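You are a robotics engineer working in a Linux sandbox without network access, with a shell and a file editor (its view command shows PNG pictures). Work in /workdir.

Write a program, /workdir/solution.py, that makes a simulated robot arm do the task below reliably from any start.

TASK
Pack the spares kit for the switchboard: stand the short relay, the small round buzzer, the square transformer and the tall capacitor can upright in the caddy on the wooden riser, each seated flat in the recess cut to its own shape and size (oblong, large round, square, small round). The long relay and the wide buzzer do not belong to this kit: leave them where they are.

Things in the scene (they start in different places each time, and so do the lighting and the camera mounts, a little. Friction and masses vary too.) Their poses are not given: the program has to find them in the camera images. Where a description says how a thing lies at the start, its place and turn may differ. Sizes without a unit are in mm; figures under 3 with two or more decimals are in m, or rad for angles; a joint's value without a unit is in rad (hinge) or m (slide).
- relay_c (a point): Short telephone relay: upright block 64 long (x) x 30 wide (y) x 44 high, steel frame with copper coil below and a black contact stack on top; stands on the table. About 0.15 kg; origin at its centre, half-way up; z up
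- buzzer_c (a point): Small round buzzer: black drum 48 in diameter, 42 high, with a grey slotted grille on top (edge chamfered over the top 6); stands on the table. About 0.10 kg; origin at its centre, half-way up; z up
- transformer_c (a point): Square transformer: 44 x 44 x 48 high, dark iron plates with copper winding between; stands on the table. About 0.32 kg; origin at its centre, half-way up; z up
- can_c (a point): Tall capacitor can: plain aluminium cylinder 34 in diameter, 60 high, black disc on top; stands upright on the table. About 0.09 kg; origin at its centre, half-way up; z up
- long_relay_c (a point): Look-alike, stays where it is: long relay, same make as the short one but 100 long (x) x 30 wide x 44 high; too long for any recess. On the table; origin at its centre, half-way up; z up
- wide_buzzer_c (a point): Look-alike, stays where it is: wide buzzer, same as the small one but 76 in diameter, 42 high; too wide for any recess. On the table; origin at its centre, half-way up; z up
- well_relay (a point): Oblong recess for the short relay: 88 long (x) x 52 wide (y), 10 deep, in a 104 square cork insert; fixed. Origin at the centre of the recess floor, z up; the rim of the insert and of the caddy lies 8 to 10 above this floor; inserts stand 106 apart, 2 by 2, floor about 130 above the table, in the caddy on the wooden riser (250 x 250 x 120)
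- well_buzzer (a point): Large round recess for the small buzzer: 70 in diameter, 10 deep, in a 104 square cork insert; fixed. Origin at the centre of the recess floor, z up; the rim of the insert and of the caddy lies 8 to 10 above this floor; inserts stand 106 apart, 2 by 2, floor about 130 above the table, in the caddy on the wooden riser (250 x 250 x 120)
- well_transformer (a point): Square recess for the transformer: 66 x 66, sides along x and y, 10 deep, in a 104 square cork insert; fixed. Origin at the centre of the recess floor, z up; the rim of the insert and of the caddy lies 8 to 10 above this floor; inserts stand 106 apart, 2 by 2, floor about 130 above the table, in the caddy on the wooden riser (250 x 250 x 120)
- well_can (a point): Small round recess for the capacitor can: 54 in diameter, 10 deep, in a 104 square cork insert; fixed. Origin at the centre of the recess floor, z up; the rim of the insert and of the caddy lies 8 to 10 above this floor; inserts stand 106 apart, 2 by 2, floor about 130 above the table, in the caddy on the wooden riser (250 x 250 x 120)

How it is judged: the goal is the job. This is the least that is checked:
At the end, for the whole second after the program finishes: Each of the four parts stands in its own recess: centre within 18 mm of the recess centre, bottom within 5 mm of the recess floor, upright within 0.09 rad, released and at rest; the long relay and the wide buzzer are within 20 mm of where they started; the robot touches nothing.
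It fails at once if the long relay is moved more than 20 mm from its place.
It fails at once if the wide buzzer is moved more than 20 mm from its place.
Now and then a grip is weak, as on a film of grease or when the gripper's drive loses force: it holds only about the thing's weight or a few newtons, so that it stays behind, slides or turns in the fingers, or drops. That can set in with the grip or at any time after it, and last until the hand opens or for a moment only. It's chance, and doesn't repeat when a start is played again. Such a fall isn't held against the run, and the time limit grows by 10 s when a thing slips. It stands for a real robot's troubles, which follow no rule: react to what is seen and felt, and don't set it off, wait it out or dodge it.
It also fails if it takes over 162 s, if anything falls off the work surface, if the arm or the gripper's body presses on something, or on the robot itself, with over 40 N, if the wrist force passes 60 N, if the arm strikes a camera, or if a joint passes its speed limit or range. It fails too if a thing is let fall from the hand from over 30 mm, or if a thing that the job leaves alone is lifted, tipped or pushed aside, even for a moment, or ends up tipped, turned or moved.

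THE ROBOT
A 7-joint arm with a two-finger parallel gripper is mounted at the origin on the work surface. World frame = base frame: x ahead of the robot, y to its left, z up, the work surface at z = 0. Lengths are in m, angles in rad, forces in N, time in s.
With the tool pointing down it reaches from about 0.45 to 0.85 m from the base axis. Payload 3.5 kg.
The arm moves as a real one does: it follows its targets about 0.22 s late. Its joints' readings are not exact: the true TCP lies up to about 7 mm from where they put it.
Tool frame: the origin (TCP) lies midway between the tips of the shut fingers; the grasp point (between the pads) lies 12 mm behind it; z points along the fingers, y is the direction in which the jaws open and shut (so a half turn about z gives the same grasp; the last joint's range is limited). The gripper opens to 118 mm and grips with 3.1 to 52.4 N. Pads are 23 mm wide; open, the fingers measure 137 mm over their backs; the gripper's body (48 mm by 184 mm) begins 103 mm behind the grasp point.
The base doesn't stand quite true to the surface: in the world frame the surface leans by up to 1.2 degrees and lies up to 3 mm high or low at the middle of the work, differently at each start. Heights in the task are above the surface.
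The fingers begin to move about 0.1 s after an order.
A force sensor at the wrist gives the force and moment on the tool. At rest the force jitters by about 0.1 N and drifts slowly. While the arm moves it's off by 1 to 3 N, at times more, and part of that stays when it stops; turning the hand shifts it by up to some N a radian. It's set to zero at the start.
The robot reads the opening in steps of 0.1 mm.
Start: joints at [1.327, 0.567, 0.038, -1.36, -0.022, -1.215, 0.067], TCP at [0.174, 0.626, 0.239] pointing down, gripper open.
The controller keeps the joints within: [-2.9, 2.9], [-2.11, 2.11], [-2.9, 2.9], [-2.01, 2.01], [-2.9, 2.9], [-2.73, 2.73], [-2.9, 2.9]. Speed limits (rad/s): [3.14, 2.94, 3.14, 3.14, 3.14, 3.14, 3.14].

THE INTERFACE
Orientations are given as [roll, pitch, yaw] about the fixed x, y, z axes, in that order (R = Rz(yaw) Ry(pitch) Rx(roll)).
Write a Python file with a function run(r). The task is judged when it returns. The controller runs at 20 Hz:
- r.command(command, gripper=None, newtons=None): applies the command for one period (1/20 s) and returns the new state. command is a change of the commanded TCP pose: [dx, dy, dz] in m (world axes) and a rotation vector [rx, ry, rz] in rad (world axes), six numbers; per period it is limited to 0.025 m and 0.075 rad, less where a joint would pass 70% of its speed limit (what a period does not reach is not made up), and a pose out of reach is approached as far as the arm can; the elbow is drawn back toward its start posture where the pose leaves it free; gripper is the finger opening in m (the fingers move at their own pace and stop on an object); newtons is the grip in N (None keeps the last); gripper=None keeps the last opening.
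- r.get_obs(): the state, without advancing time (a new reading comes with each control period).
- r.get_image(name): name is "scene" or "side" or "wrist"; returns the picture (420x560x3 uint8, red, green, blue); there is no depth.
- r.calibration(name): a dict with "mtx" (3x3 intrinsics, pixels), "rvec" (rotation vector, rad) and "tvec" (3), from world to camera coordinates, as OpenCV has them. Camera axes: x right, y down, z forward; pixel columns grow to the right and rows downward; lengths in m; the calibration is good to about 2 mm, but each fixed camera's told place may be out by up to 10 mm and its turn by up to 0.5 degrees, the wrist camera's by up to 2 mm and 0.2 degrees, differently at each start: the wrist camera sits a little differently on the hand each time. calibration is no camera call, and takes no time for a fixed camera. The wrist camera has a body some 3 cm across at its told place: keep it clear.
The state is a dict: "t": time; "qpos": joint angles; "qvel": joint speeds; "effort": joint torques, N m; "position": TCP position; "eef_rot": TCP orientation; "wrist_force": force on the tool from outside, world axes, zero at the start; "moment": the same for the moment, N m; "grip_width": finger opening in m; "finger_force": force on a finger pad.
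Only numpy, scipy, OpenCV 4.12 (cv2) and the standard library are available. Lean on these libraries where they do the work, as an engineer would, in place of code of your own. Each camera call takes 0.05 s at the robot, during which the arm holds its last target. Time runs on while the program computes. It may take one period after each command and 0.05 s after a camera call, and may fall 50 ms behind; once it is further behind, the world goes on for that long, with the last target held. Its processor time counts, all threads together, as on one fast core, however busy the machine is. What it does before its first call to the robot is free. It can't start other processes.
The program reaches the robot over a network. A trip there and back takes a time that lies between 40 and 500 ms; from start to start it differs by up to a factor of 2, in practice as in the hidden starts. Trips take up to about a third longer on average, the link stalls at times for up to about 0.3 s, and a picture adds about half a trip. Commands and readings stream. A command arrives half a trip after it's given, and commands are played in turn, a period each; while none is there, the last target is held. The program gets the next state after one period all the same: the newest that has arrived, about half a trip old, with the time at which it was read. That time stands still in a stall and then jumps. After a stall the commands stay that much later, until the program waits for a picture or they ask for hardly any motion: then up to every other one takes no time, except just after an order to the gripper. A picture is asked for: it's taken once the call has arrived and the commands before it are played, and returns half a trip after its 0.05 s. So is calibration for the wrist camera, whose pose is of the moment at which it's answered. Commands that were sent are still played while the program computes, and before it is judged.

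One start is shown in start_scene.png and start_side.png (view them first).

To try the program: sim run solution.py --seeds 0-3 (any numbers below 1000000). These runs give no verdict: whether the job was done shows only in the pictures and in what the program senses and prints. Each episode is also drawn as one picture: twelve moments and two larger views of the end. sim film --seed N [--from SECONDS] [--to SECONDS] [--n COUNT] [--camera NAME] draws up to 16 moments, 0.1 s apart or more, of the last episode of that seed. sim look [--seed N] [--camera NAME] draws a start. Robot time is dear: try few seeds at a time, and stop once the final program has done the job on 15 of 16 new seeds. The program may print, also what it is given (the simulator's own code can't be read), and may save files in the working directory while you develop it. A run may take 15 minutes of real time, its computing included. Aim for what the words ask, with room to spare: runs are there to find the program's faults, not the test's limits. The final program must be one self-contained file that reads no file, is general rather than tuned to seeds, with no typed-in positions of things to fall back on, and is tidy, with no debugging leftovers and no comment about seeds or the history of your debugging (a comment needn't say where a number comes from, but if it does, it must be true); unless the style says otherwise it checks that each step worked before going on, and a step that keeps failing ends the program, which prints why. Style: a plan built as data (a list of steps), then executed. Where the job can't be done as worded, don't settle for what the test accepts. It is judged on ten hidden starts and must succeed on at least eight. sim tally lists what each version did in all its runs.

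View /workdir/start_scene.png

View /workdir/start_side.png

```bash
cd /workdir; ls -la; sim --help; sim run --help; sim look --help; sim film --help; nproc; python3 -c "import cv2,scipy,numpy;print(cv2.__version__,scipy.__version__,numpy.__version__)"
```

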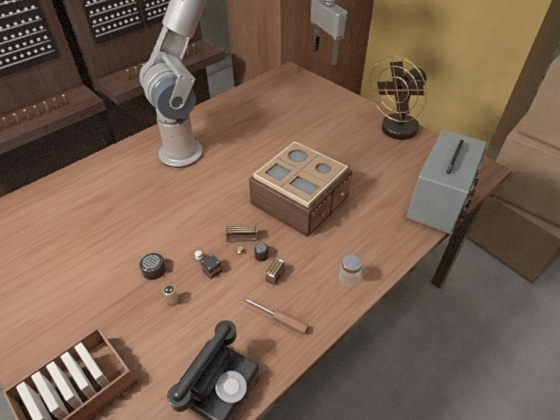

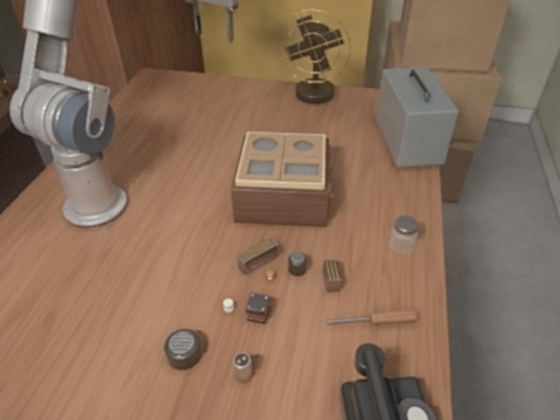

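```text
total 648
drwxr-xr-x  3 agent agent   4096 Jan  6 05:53 .
drwxr-xr-x 23 root  root    4096 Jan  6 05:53 ..
drwxr-xr-x  2 agent agent   4096 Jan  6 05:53 pics
-rw-r--r--  1 agent agent 351156 Jan  1  1970 start_scene.png
-rw-r--r--  1 agent agent 297468 Jan  1  1970 start_side.png
usage: sim [-h] {run,look,film,tally} ...

positional arguments:
  {run,look,film,tally}

options:
  -h, --help            show this help message and exit
usage: sim run [-h] [--seeds SEEDS] [--film] program

positional arguments:
  program

options:
  -h, --help     show this help message and exit
  --seeds SEEDS
  --film
usage: sim look [-h] [--seed SEED] [--camera CAMERA]

options:
  -h, --help       show this help message and exit
  --seed SEED
  --camera CAMERA
usage: sim film [-h] [--seed SEED] [--from START] [--to STOP] [--n N]
                [--camera CAMERA]

options:
  -h, --help       show this help message and exit
  --seed SEED
  --from START
  --to STOP
  --n N
  --camera CAMERA
4
4.12.0 1.16.1 2.3.5
```

```bash
cd /workdir; for s in 1 2 3 4 5 6; do sim look --seed $s; done; sim look --seed 1 --camera wrist; ls -la pics
```

```text
picture: /workdir/pics/look_1.png
picture: /workdir/pics/look_2.png
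picture: /workdir/pics/look_3.png
picture: /workdir/pics/look_4.png
picture: /workdir/pics/look_5.png
picture: /workdir/pics/look_6.png
picture: /workdir/pics/look_7.png
total 2388
drwxr-xr-x 2 agent agent   4096 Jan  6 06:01 .
drwxr-xr-x 3 agent agent   4096 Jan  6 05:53 ..
-rw-r--r-- 1 agent agent 358227 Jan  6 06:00 look_1.png
-rw-r--r-- 1 agent agent 354763 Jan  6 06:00 look_2.png
-rw-r--r-- 1 agent agent 352289 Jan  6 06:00 look_3.png
-rw-r--r-- 1 agent agent 348033 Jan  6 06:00 look_4.png
-rw-r--r-- 1 agent agent 354629 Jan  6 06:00 look_5.png
-rw-r--r-- 1 agent agent 341226 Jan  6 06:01 look_6.png
-rw-r--r-- 1 agent agent 313719 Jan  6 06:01 look_7.png
```

```bash
cd /workdir; python3 -c "
import cv2,numpy as np
I=[cv2.imread(f'pics/look_{i}.png') for i in range(1,8)]
print([i.shape for i in I])
I+= [I[0]*0]*2
cv2.imwrite('m.png',np.vstack([np.hstack(I[k:k+3]) for k in (0,3,6)]))"
```

View /workdir/m.png

```text
[(420, 560, 3), (420, 560, 3), (420, 560, 3), (420, 560, 3), (420, 560, 3), (420, 560, 3), (420, 560, 3)]
```

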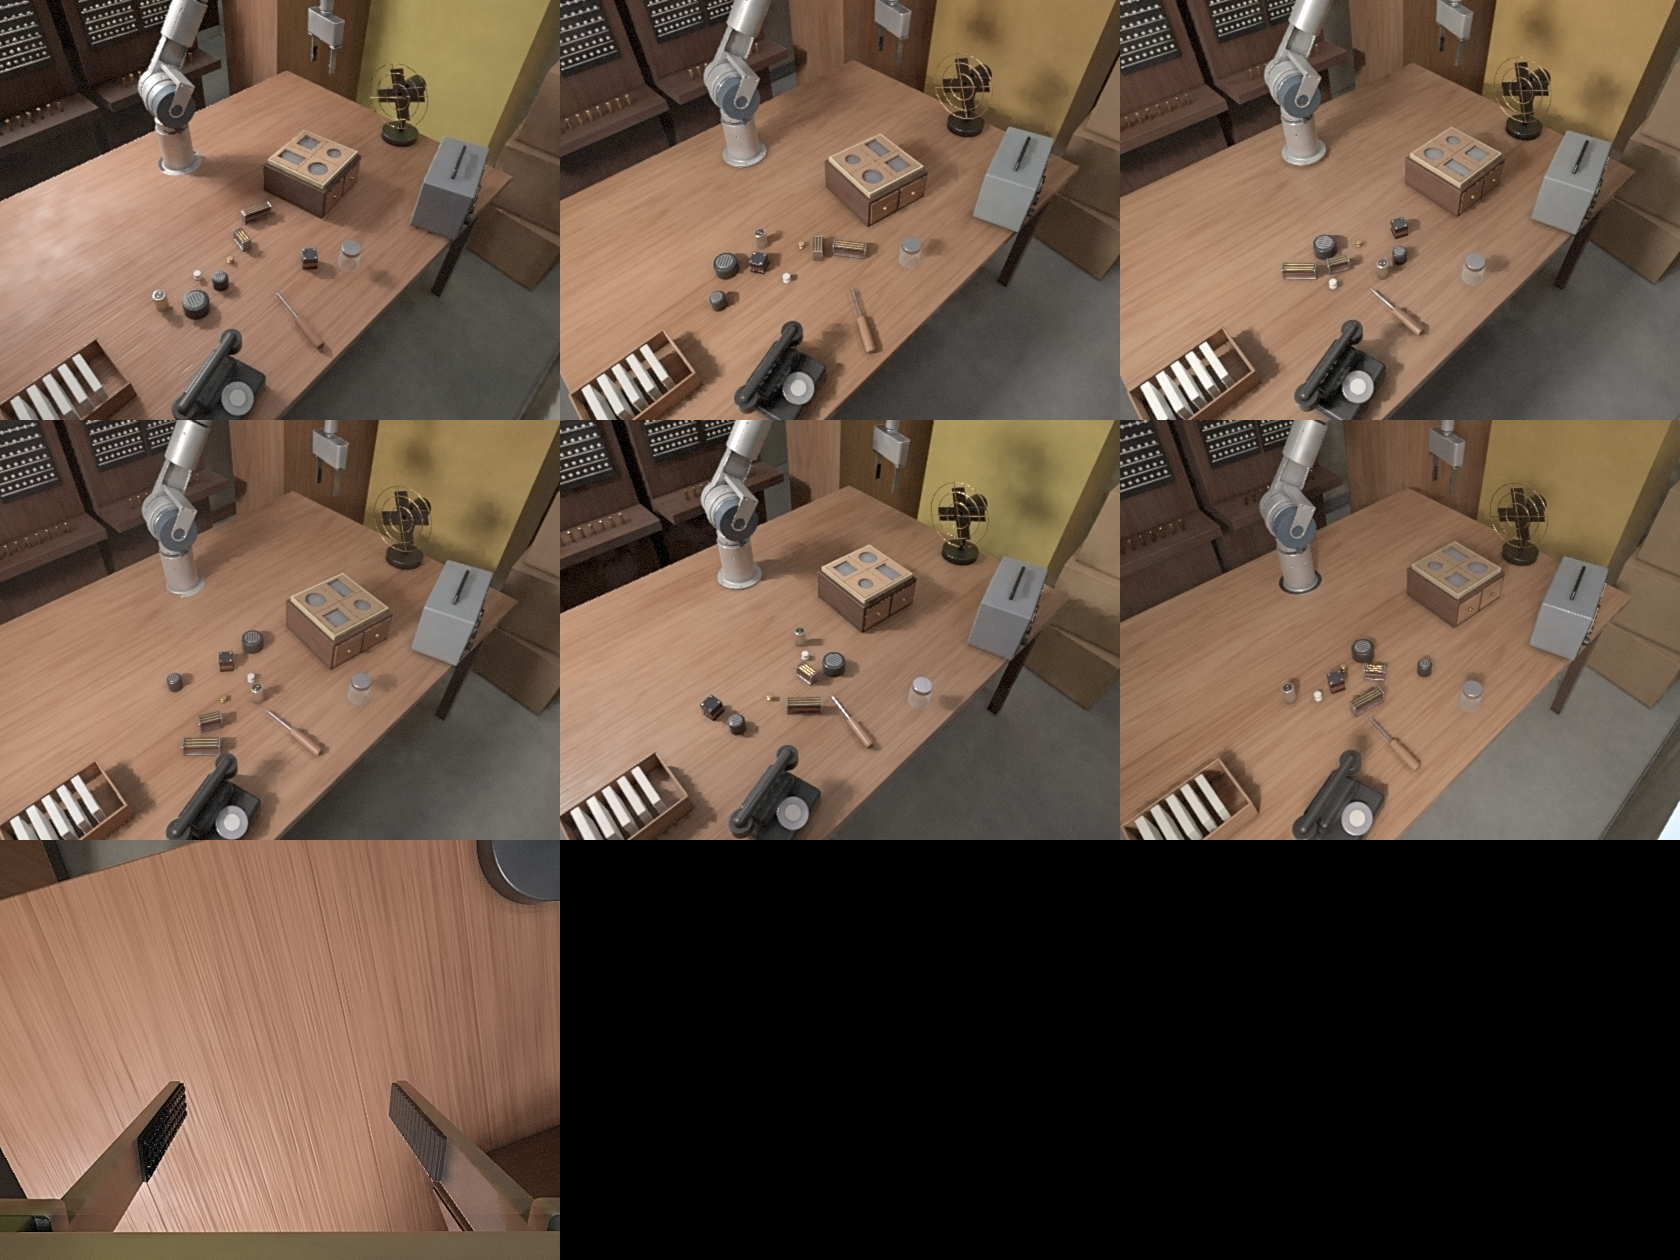

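```bash
cd /workdir; mkdir -p d; cat > e0.py <<'E'
import numpy as np, cv2
from scipy.spatial.transform import Rotation as Ro
np.set_printoptions(precision=4,suppress=True)
def run(r):
    o=r.get_obs(); print(o)
    for n in ("scene","side","wrist"):
        c=r.calibration(n); R=cv2.Rodrigues(np.array(c['rvec'],float))[0]; p=-R.T@np.array(c['tvec'])
        print(n,c,p,R.T, r.get_obs()['t'])
    T=Ro.from_euler('xyz',o['eef_rot']).as_matrix()
    print(T); print(T.T@(p-o['position']), T.T@R.T)
    for n in ("scene","side","wrist"):
        r.get_image(n); print(r.get_obs()['t'])
E
sim run e0.py --seeds 1
```

```text
seed 1: ran (2.13 s)
  peaks (forces smoothed over 0.04 s; joint_speed as a share of its limit): {'wrist_N': 0.01, 'joint_speed': 0.0}
  printed:
    {'t': 0.0, 'qpos': array([ 1.3268,  0.5674,  0.0386, -1.3606, -0.022 , -1.2153,  0.067 ]), 'qvel': array([-0.0007, -0.0001,  0.0009,  0.0007, -0.0002, -0.0001,  0.0008]), 'effort': array([ -0.693 , -39.0083,  -1.8298,  11.9296,  -0.5794,   0.0273,
             0.0205]), 'position': array([0.1737, 0.6261, 0.2377]), 'eef_rot': array([-3.1415,  0.0014,  1.3001]), 'wrist_force': array([0., 0., 0.]), 'moment': array([ 0.0066, -0.0151,  0.0045]), 'finger_force': 0.0, 'grip_width': 0.117975}
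    scene {'mtx': array([[426.1593,   0.    , 276.3417],
           [  0.    , 426.1593, 211.436 ],
           [  0.    ,   0.    ,   1.    ]]), 'rvec': array([ 2.1845,  0.9176, -0.3965]), 'tvec': array([-0.3821, -0.1941,  1.6686])} [ 1.2276 -0.6602  1.0125] [[ 0.6989  0.4928 -0.5183]
     [ 0.7152 -0.4853  0.503 ]
     [-0.0036 -0.7222 -0.6916]] 0.0
    side {'mtx': array([[467.6976,   0.    , 278.1463],
           [  0.    , 467.6976, 208.7696],
           [  0.    ,   0.    ,   1.    ]]), 'rvec': array([ 2.2967,  0.1785, -0.1346]), 'tvec': array([-0.5399,  0.0269,  1.308 ])} [ 0.731  -0.8437  0.8699] [[ 0.9843  0.0855 -0.1544]
     [ 0.1719 -0.6619  0.7296]
     [-0.0398 -0.7447 -0.6662]] 0.0
    wrist {'mtx': array([[341.1817,   0.    , 279.2963],
           [  0.    , 341.1817, 207.676 ],
           [  0.    ,   0.    ,   1.    ]]), 'rvec': array([-2.8509,  0.3865,  0.0521]), 'tvec': array([0.0056, 0.592 , 0.5995])} [0.1888 0.7042 0.4223] [[ 0.9639 -0.2568 -0.0703]
     [-0.2663 -0.9298 -0.2539]
     [-0.0002  0.2635 -0.9647]] 0.0667
    [[ 0.2674  0.9636 -0.0004]
     [ 0.9636 -0.2674 -0.0013]
     [-0.0014 -0.     -1.    ]]
    [ 0.0791 -0.0064 -0.1846] [[ 0.0012 -0.965  -0.2622]
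     [ 1.      0.0012  0.0002]
     [ 0.0001 -0.2622  0.965 ]]
    0.3
    0.5417
    0.775
1 run
```

```bash
cd /workdir; cat > e1.py <<'E'
import numpy as np, cv2, pickle, time, os
from scipy.spatial.transform import Rotation as Ro
np.set_printoptions(precision=4,suppress=True)
def run(r):
    o=r.get_obs(); S=dict(p=o['position'].copy(),R=Ro.from_euler('xyz',o['eef_rot'])); D=[]; L=[]
    def move(p,yaw):
        R=Ro.from_euler('xyz',[np.pi,0,yaw]); dp=np.array(p)-S['p']; dr=(R*S['R'].inv()).as_rotvec()
        n=int(max(np.linalg.norm(dp)/.018,np.linalg.norm(dr)/.06)*1.57)+6
        s=(1-np.cos(np.linspace(0,np.pi,n+1)))/2
        for d in np.diff(s): L.append(r.command(np.r_[dp*d,dr*d]))
        for i in range(14): o=r.command(np.zeros(6)); L.append(o)
        S['p']=np.array(p);S['R']=R
        print(round(o['t'],2),o['position']-p,o['eef_rot'],o['qpos'],o['wrist_force'])
    def snap(n):
        D.append(dict(n=n,im=r.get_image(n),c=r.calibration(n),o=r.get_obs()))
    snap('scene');snap('side')
    move([.25,.55,.34],1.1)
    for p,y in [([.55,.25,.34],0.4),([.55,.25,.22],0.4),([.58,-.02,.32],0),([.58,-.22,.32],0),([.58,-.22,.15],0),([.58,-.08,.17],0),([.58,-.12,.2],-1.5)]:
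        move(p,y); snap('wrist')
    k=len(os.listdir('/workdir/d'))
    pickle.dump((D,L),open('/workdir/d/e1_%d.pkl'%int(abs(D[0]['c']['tvec'][0])*1e6),'wb'))
E
sim run e1.py --seeds 1-3; ls d
```

```text
seed 1: ran (20.62 s)
  peaks (forces smoothed over 0.04 s; joint_speed as a share of its limit): {'wrist_N': 1.0, 'joint_speed': 0.28}
  printed:
    2.02 [ 0.0015 -0.0008  0.0006] [ 3.1413 -0.001   1.0956] [ 1.2073  0.434  -0.0191 -1.315   0.0078 -1.3917  0.0929] [ 0.0859 -0.0142  0.0479]
    4.87 [ 0.0007  0.0012 -0.0004] [-3.1411 -0.0002  0.4003] [ 0.5669  0.462  -0.1397 -1.2873  0.0635 -1.3963  0.0304] [-0.1104  0.0788  0.044 ]
    6.73 [-0.0001  0.0008  0.0013] [-3.1398 -0.0019  0.3998] [ 0.5361  0.5206 -0.0861 -1.5009  0.0494 -1.1202  0.0401] [-0.3421 -0.4119  0.4309]
    9.35 [0.0004 0.0007 0.001 ] [-3.1404 -0.0022  0.0001] [ 0.1122  0.4201 -0.1372 -1.3996  0.0588 -1.3237 -0.0277] [-0.5566 -0.1303  0.0162]
    11.56 [0.0004 0.0008 0.0006] [-3.1415 -0.0011  0.0029] [-0.2645  0.4847 -0.0737 -1.292   0.0355 -1.3651 -0.3399] [-0.3272 -0.0545  0.0401]
    13.62 [0.0004 0.0005 0.0014] [-3.1412 -0.0024  0.0006] [-0.2819  0.6066 -0.0446 -1.5447  0.0318 -0.9888 -0.3366] [-0.0629  0.057   0.2021]
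    15.59 [ 0.0008 -0.0004  0.0006] [ 3.1412 -0.0033 -0.001 ] [-0.0586  0.5279 -0.0353 -1.6295  0.0213 -0.9812 -0.0999] [-0.618  -0.0074 -0.2693]
    18.9 [ 0.0005  0.0005 -0.0002] [ 3.1382 -0.0006 -1.5   ] [ 0.0073  0.561  -0.2432 -1.5242  0.1442 -1.0772  1.2312] [-0.4169  0.1633  0.3405]
seed 2: ran (19.72 s)
  peaks (forces smoothed over 0.04 s; joint_speed as a share of its limit): {'wrist_N': 1.0, 'joint_speed': 0.28}
  printed:
    1.9 [ 0.0014 -0.0007  0.0007] [-3.1414 -0.0012  1.0956] [ 1.2067  0.4337 -0.0182 -1.315   0.0079 -1.3917  0.0931] [-0.0988 -0.2802  0.3128]
    4.75 [ 0.0009  0.0012 -0.0005] [-3.1413 -0.      0.4003] [ 0.5653  0.4619 -0.1371 -1.2874  0.0621 -1.3964  0.0313] [ 0.1076 -0.0785  0.1826]
    6.5 [-0.      0.0006  0.0011] [-3.1403 -0.0017  0.3999] [ 0.5352  0.5206 -0.0848 -1.5012  0.0481 -1.12    0.0407] [-0.0788 -0.4831 -0.0671]
    9.01 [0.0005 0.0007 0.0012] [-3.1406 -0.0024  0.0002] [ 0.1107  0.4196 -0.135  -1.3996  0.0576 -1.3237 -0.0268] [-0.4141 -0.059  -0.0153]
    11.12 [0.0004 0.0007 0.0005] [-3.1415 -0.001   0.0023] [-0.2657  0.4847 -0.072  -1.292   0.0347 -1.3652 -0.3388] [-0.4496 -0.0511  0.0605]
    13.07 [0.0004 0.0006 0.0012] [-3.1407 -0.0023  0.0001] [-0.2823  0.6067 -0.0439 -1.5449  0.0318 -0.9888 -0.336 ] [-0.0484 -0.1887 -0.1734]
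    14.93 [ 0.0006 -0.0003  0.0006] [ 3.1413 -0.0026 -0.0009] [-0.0587  0.5278 -0.035  -1.6296  0.0212 -0.982  -0.0998] [-0.52   -0.0919 -0.087 ]
    18.12 [0.0008 0.0003 0.0004] [ 3.1392 -0.0008 -1.5   ] [ 0.005   0.5594 -0.2397 -1.5242  0.142  -1.0772  1.2329] [-0.2024  0.2436  0.1503]
seed 3: ran (20.55 s)
  peaks (forces smoothed over 0.04 s; joint_speed as a share of its limit): {'wrist_N': 0.99, 'joint_speed': 0.28}
  printed:
    1.98 [ 0.0015 -0.0007  0.0007] [ 3.1414 -0.0011  1.0956] [ 1.2072  0.4339 -0.0191 -1.315   0.0078 -1.3917  0.0929] [ 0.2893 -0.4122 -0.2421]
    4.83 [ 0.0007  0.0012 -0.0004] [-3.1411 -0.0002  0.4004] [ 0.567   0.4619 -0.1397 -1.2875  0.0635 -1.3963  0.0303] [-0.3035  0.2761 -0.4667]
    6.68 [-0.0001  0.0008  0.0012] [-3.14   -0.0019  0.4   ] [ 0.536   0.5206 -0.0859 -1.501   0.049  -1.1201  0.0402] [-0.1211  0.2846  0.0563]
    9.28 [0.     0.0009 0.0007] [-3.14   -0.0015  0.0002] [ 0.1149  0.4209 -0.1415 -1.3997  0.0611 -1.3237 -0.0294] [-0.3989 -0.3968 -0.3095]
    11.55 [0.0004 0.0008 0.0005] [-3.1415 -0.0011  0.0029] [-0.2644  0.4847 -0.0738 -1.292   0.0355 -1.3651 -0.3399] [-0.2142 -0.1439 -0.3012]
    13.6 [0.0003 0.0005 0.0014] [-3.1412 -0.0024  0.0007] [-0.2818  0.6066 -0.0446 -1.5448  0.0319 -0.9887 -0.3367] [-0.0495 -0.3175 -0.7898]
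    15.54 [ 0.0008 -0.0004  0.0006] [ 3.1412 -0.0032 -0.0009] [-0.0586  0.5278 -0.0353 -1.6296  0.0213 -0.9813 -0.1   ] [ 0.3957 -0.4139 -0.1752]
    18.84 [ 0.0005  0.0004 -0.0002] [ 3.1383 -0.0007 -1.4999] [ 0.0073  0.5609 -0.2432 -1.5242  0.1443 -1.0772  1.231 ] [-0.5715 -0.1206 -0.2682]
seed 1 drawn, picture: /workdir/pics/film_4_1.png
seed 2 drawn, picture: /workdir/pics/film_4_2.png
seed 3 drawn, picture: /workdir/pics/film_4_3.png
3 run
e1_361812.pkl
e1_367469.pkl
e1_382113.pkl
```

```bash
cd /workdir; python3 -c "
import cv2,numpy as np,pickle,glob
for k,f in enumerate(sorted(glob.glob('d/e1*'))):
  D,L=pickle.load(open(f,'rb'));I=[d['im'][...,::-1] for d in D]
  cv2.imwrite(f'm{k}.png',np.vstack([np.hstack(I[k:k+3]) for k in (0,3,6)]))"
```

View /workdir/m0.png

View /workdir/m2.png

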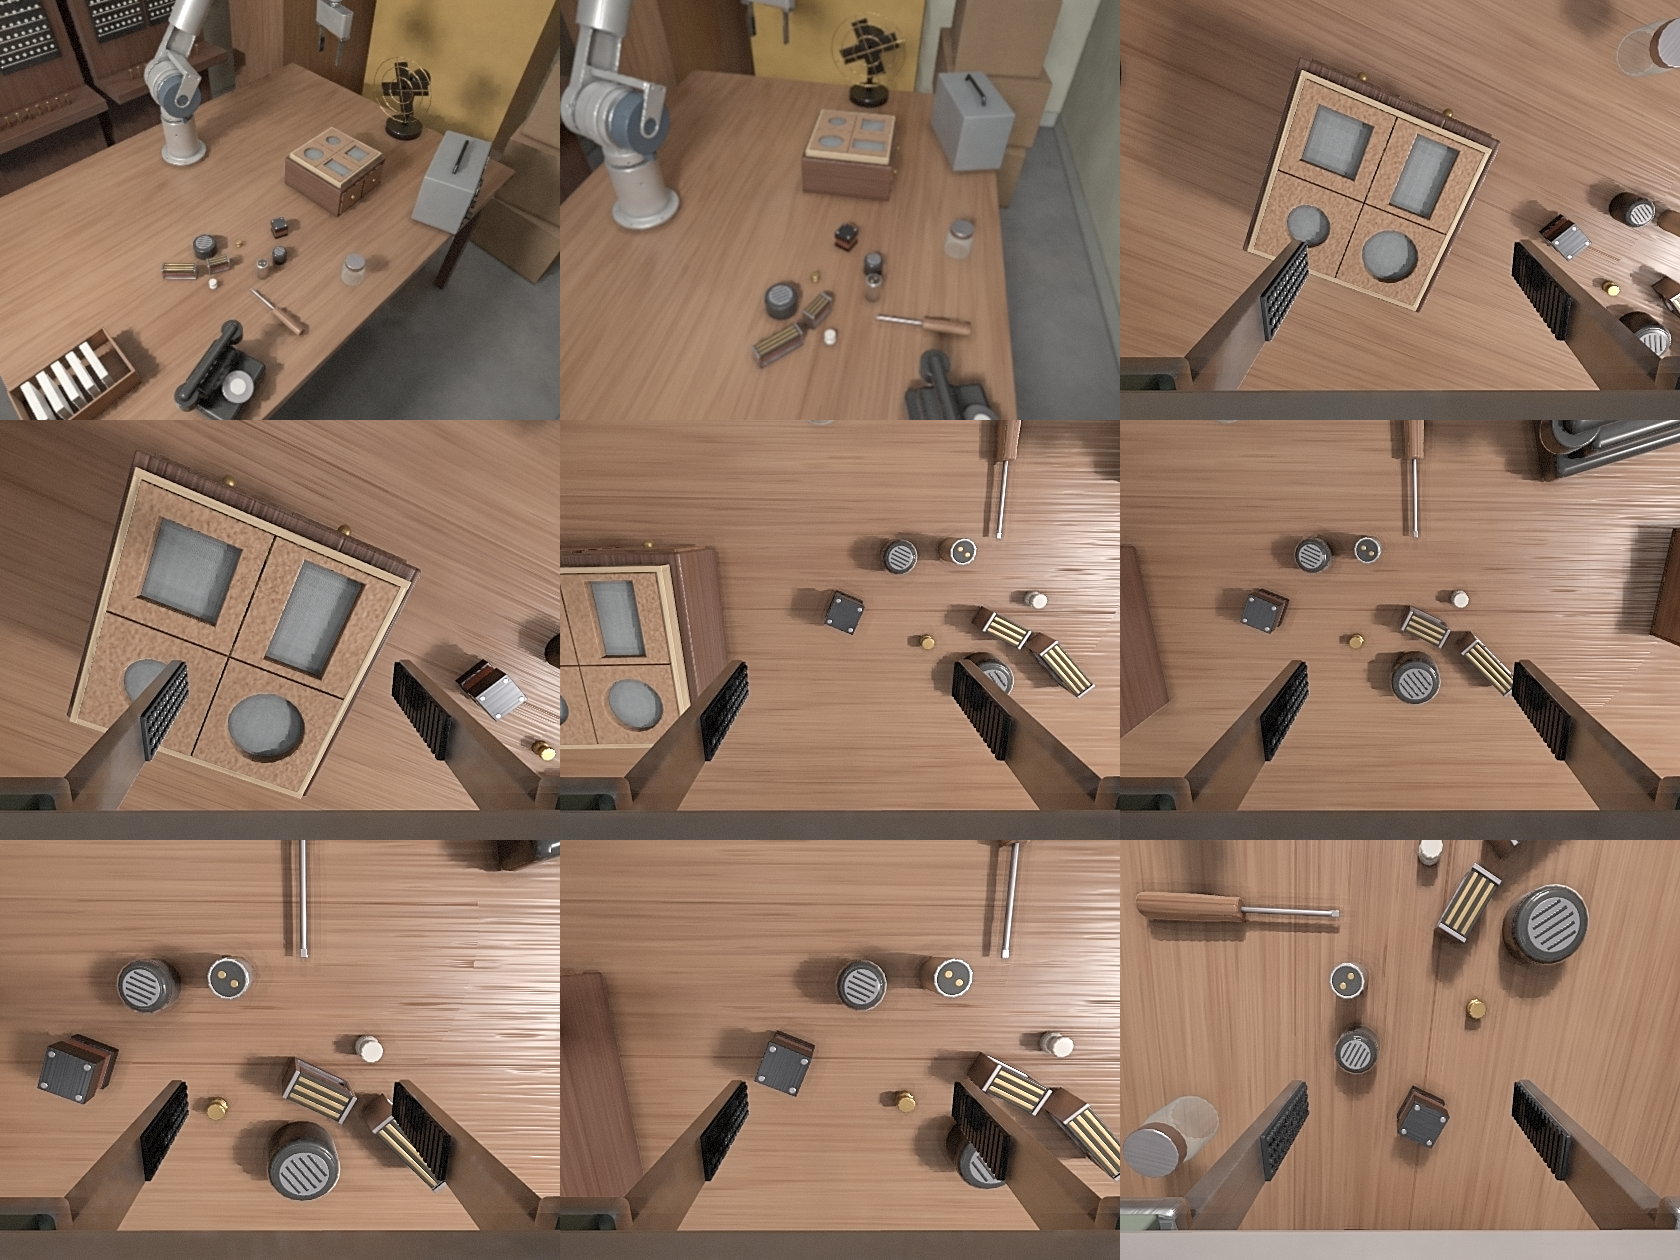

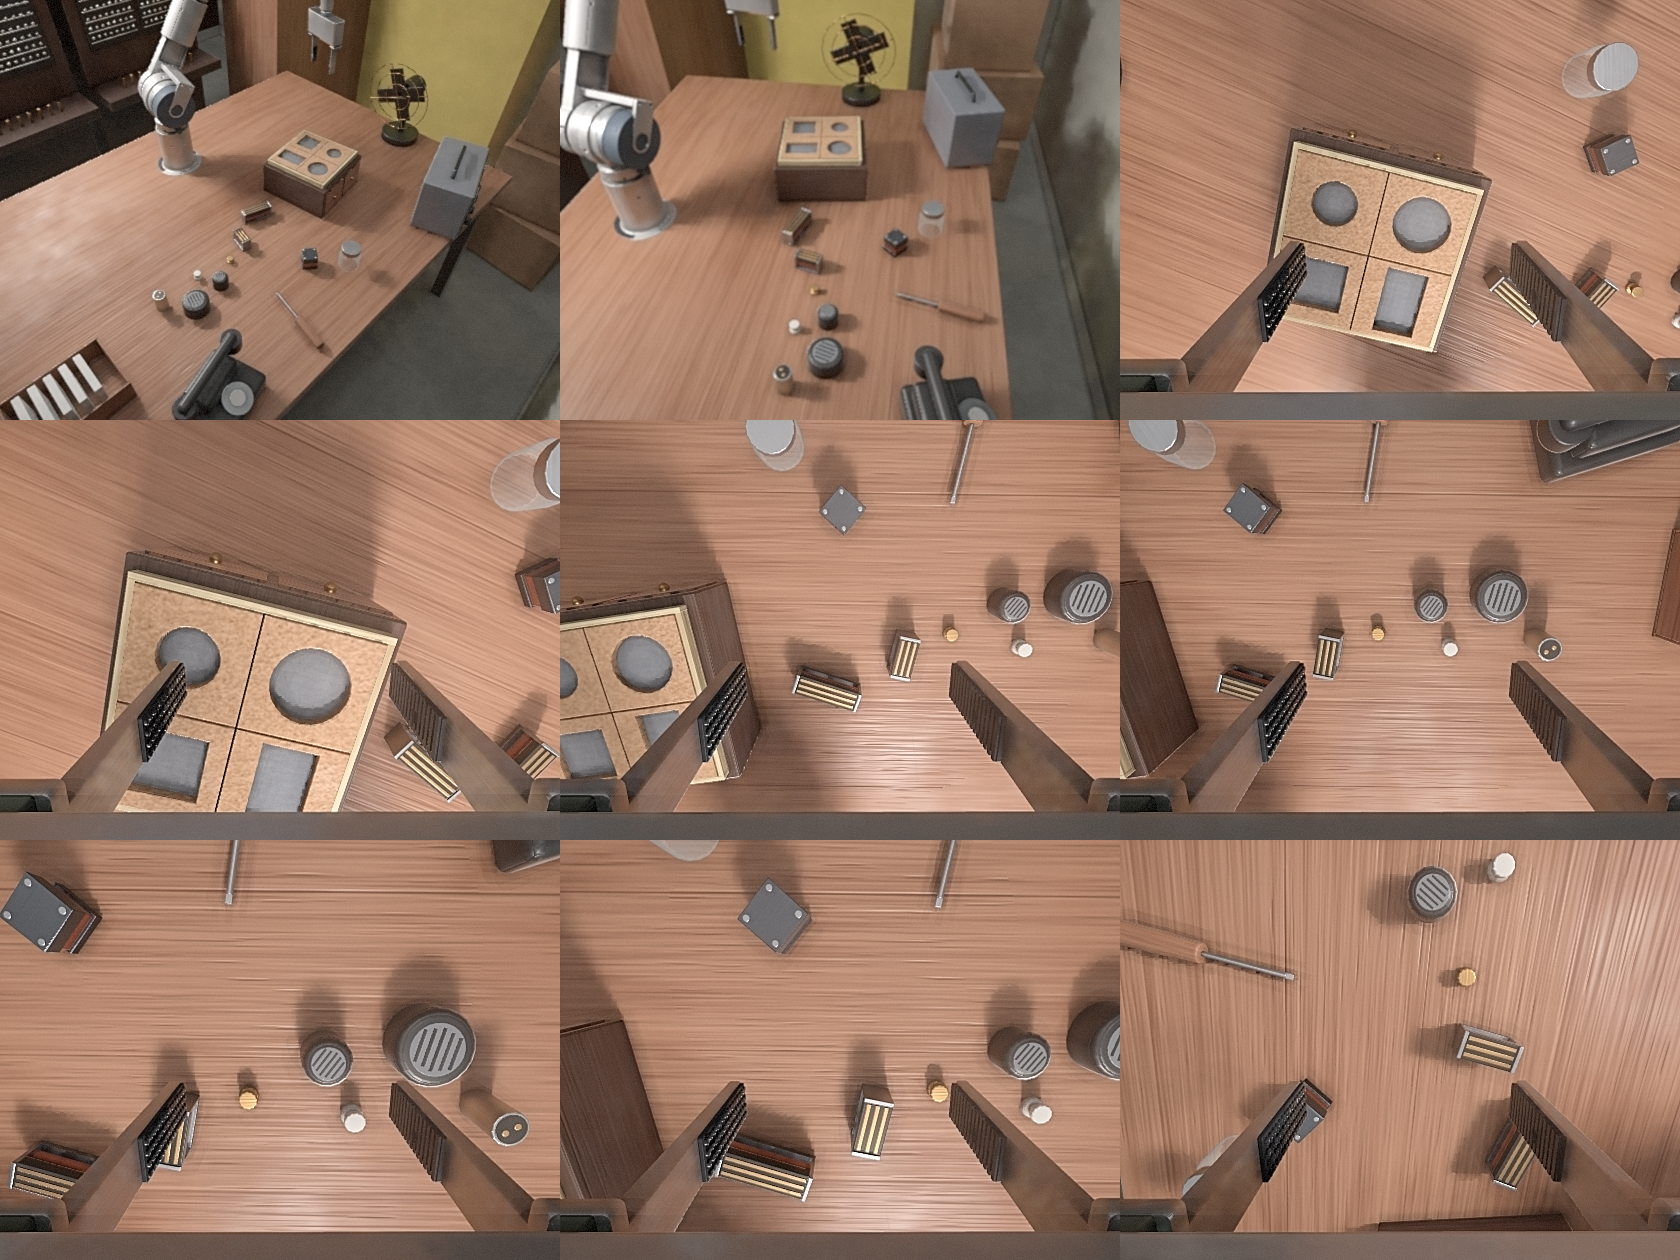

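```bash
cd /workdir; cat > t.py <<'E'
import cv2,numpy as np,pickle,glob
from scipy.spatial.transform import Rotation as Ro
np.set_printoptions(precision=4,suppress=True,linewidth=150)
def cam(d):
    c=d['c'];R=cv2.Rodrigues(np.array(c['rvec'],float))[0];return c['mtx'],R,np.array(c['tvec'])
def back(d,u,v,z):
    K,R,t=cam(d);p=-R.T@t;w=R.T@np.linalg.inv(K)@[u,v,1];return p+w*(z-p[2])/w[2]
def rect(d,c,half,res):
    K,R,t=cam(d);n=int(2*half/res)
    H=K@np.c_[R@[res,0,0],R@[0,-res,0],R@(c+[-half,half,0])+t]
    return cv2.warpPerspective(d['im'],H,(n,n),flags=cv2.WARP_INVERSE_MAP|cv2.INTER_CUBIC)
if __name__=='__main__':
  fs=sorted(glob.glob('d/e1*'))
  for f in fs:
    D,L=pickle.load(open(f,'rb'))
    for d in D[2:]:
        K,R,t=cam(d);T=Ro.from_euler('xyz',d['o']['eef_rot']).as_matrix()
        print(T.T@(-R.T@t-d['o']['position']),Ro.from_matrix(T.T@R.T).as_rotvec(),K[0,0])
  rows=[]
  D,L=pickle.load(open(fs[0],'rb'));D2,_=pickle.load(open(fs[2],'rb'))
  for its in ([(D[6],320,250,.044),(D[7],860-560,146,.042),(D[7],783-560,228,.048),(D[6],228,138,.06),(D[6],303,330,.042)],[(D[8],1470-1120,62,.044),(D[8],1355-1120,214,.042),(D[8],1422-1120,280,.048),(D[8],1347-1120,140,.06),(D[5],1487-1120,246,.044)],[(D2[7],872-560,288,.044),(D2[6],328,221,.042),(D2[7],772-560,74,.048),(D2[6],510,289,.06),(D2[7],765-560,330,.044)]):
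    r=[]
    for d,u,v,z in its:
        c=back(d,u,v,z);print(c);im=rect(d,c,.05,.0003)[...,::-1].copy()
        for k in range(11): cv2.line(im,(int(k*33.33),0),(int(k*33.33),8),(0,255,0));cv2.line(im,(0,int(k*33.33)),(8,int(k*33.33)),(0,255,0))
        r.append(im)
    rows.append(np.hstack(r))
  cv2.imwrite('m.png',np.vstack(rows))
E
python3 t.py
```

View /workdir/m.png

```text
[ 0.0791 -0.0064 -0.1846] [-0.2083 -0.2082  1.5596] 341.1817359633973
[ 0.0791 -0.0064 -0.1846] [-0.2082 -0.2082  1.5596] 341.1817359633973
[ 0.0791 -0.0064 -0.1846] [-0.2082 -0.2082  1.5596] 341.1817359633973
[ 0.0791 -0.0064 -0.1846] [-0.2082 -0.2082  1.5595] 341.1817359633973
[ 0.0791 -0.0064 -0.1846] [-0.2083 -0.2081  1.5596] 341.1817359633973
[ 0.0791 -0.0064 -0.1846] [-0.2082 -0.2082  1.5595] 341.1817359633973
[ 0.0791 -0.0064 -0.1846] [-0.2082 -0.2082  1.5596] 341.1817359633973
[ 0.0791 -0.0064 -0.1846] [-0.2082 -0.2082  1.5596] 341.1817359633973
[ 0.0791 -0.0064 -0.1847] [-0.2082 -0.2082  1.5595] 341.1817359633973
[ 0.0791 -0.0064 -0.1846] [-0.2082 -0.2082  1.5595] 341.1817359633973
[ 0.0791 -0.0064 -0.1846] [-0.2083 -0.2082  1.5595] 341.1817359633973
[ 0.0791 -0.0064 -0.1846] [-0.2082 -0.2082  1.5595] 341.1817359633973
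[ 0.0791 -0.0064 -0.1846] [-0.2082 -0.2082  1.5595] 341.1817359633973
[ 0.0791 -0.0064 -0.1846] [-0.2082 -0.2082  1.5596] 341.1817359633973
[ 0.0791 -0.0064 -0.1847] [-0.2081 -0.2081  1.5596] 341.1817359633973
[ 0.0791 -0.0064 -0.1846] [-0.2082 -0.2082  1.5596] 341.1817359633973
[ 0.0791 -0.0064 -0.1846] [-0.2082 -0.2082  1.5595] 341.1817359633973
[ 0.0791 -0.0064 -0.1846] [-0.2082 -0.2082  1.5595] 341.1817359633973
[ 0.0791 -0.0064 -0.1846] [-0.2081 -0.2083  1.5596] 341.1817359633973
[ 0.0791 -0.0064 -0.1847] [-0.2082 -0.2082  1.5596] 341.1817359633973
[ 0.0791 -0.0064 -0.1846] [-0.2083 -0.2082  1.5596] 341.1817359633973
[ 0.5404 -0.2498  0.044 ]
[ 0.6324 -0.0922  0.042 ]
[ 0.556  -0.0201  0.048 ]
[ 0.6419 -0.1719  0.06  ]
[ 0.455 -0.236  0.042]
[ 0.5304 -0.2505  0.044 ]
[ 0.6318 -0.0949  0.042 ]
[ 0.5555 -0.0272  0.048 ]
[ 0.64   -0.1721  0.06  ]
[ 0.4782 -0.3403  0.044 ]
[ 0.491  -0.1066  0.044 ]
[ 0.5675 -0.2565  0.042 ]
[ 0.6929 -0.0165  0.048 ]
[ 0.5098 -0.4185  0.06  ]
[0.4422 0.0042 0.044 ]
```

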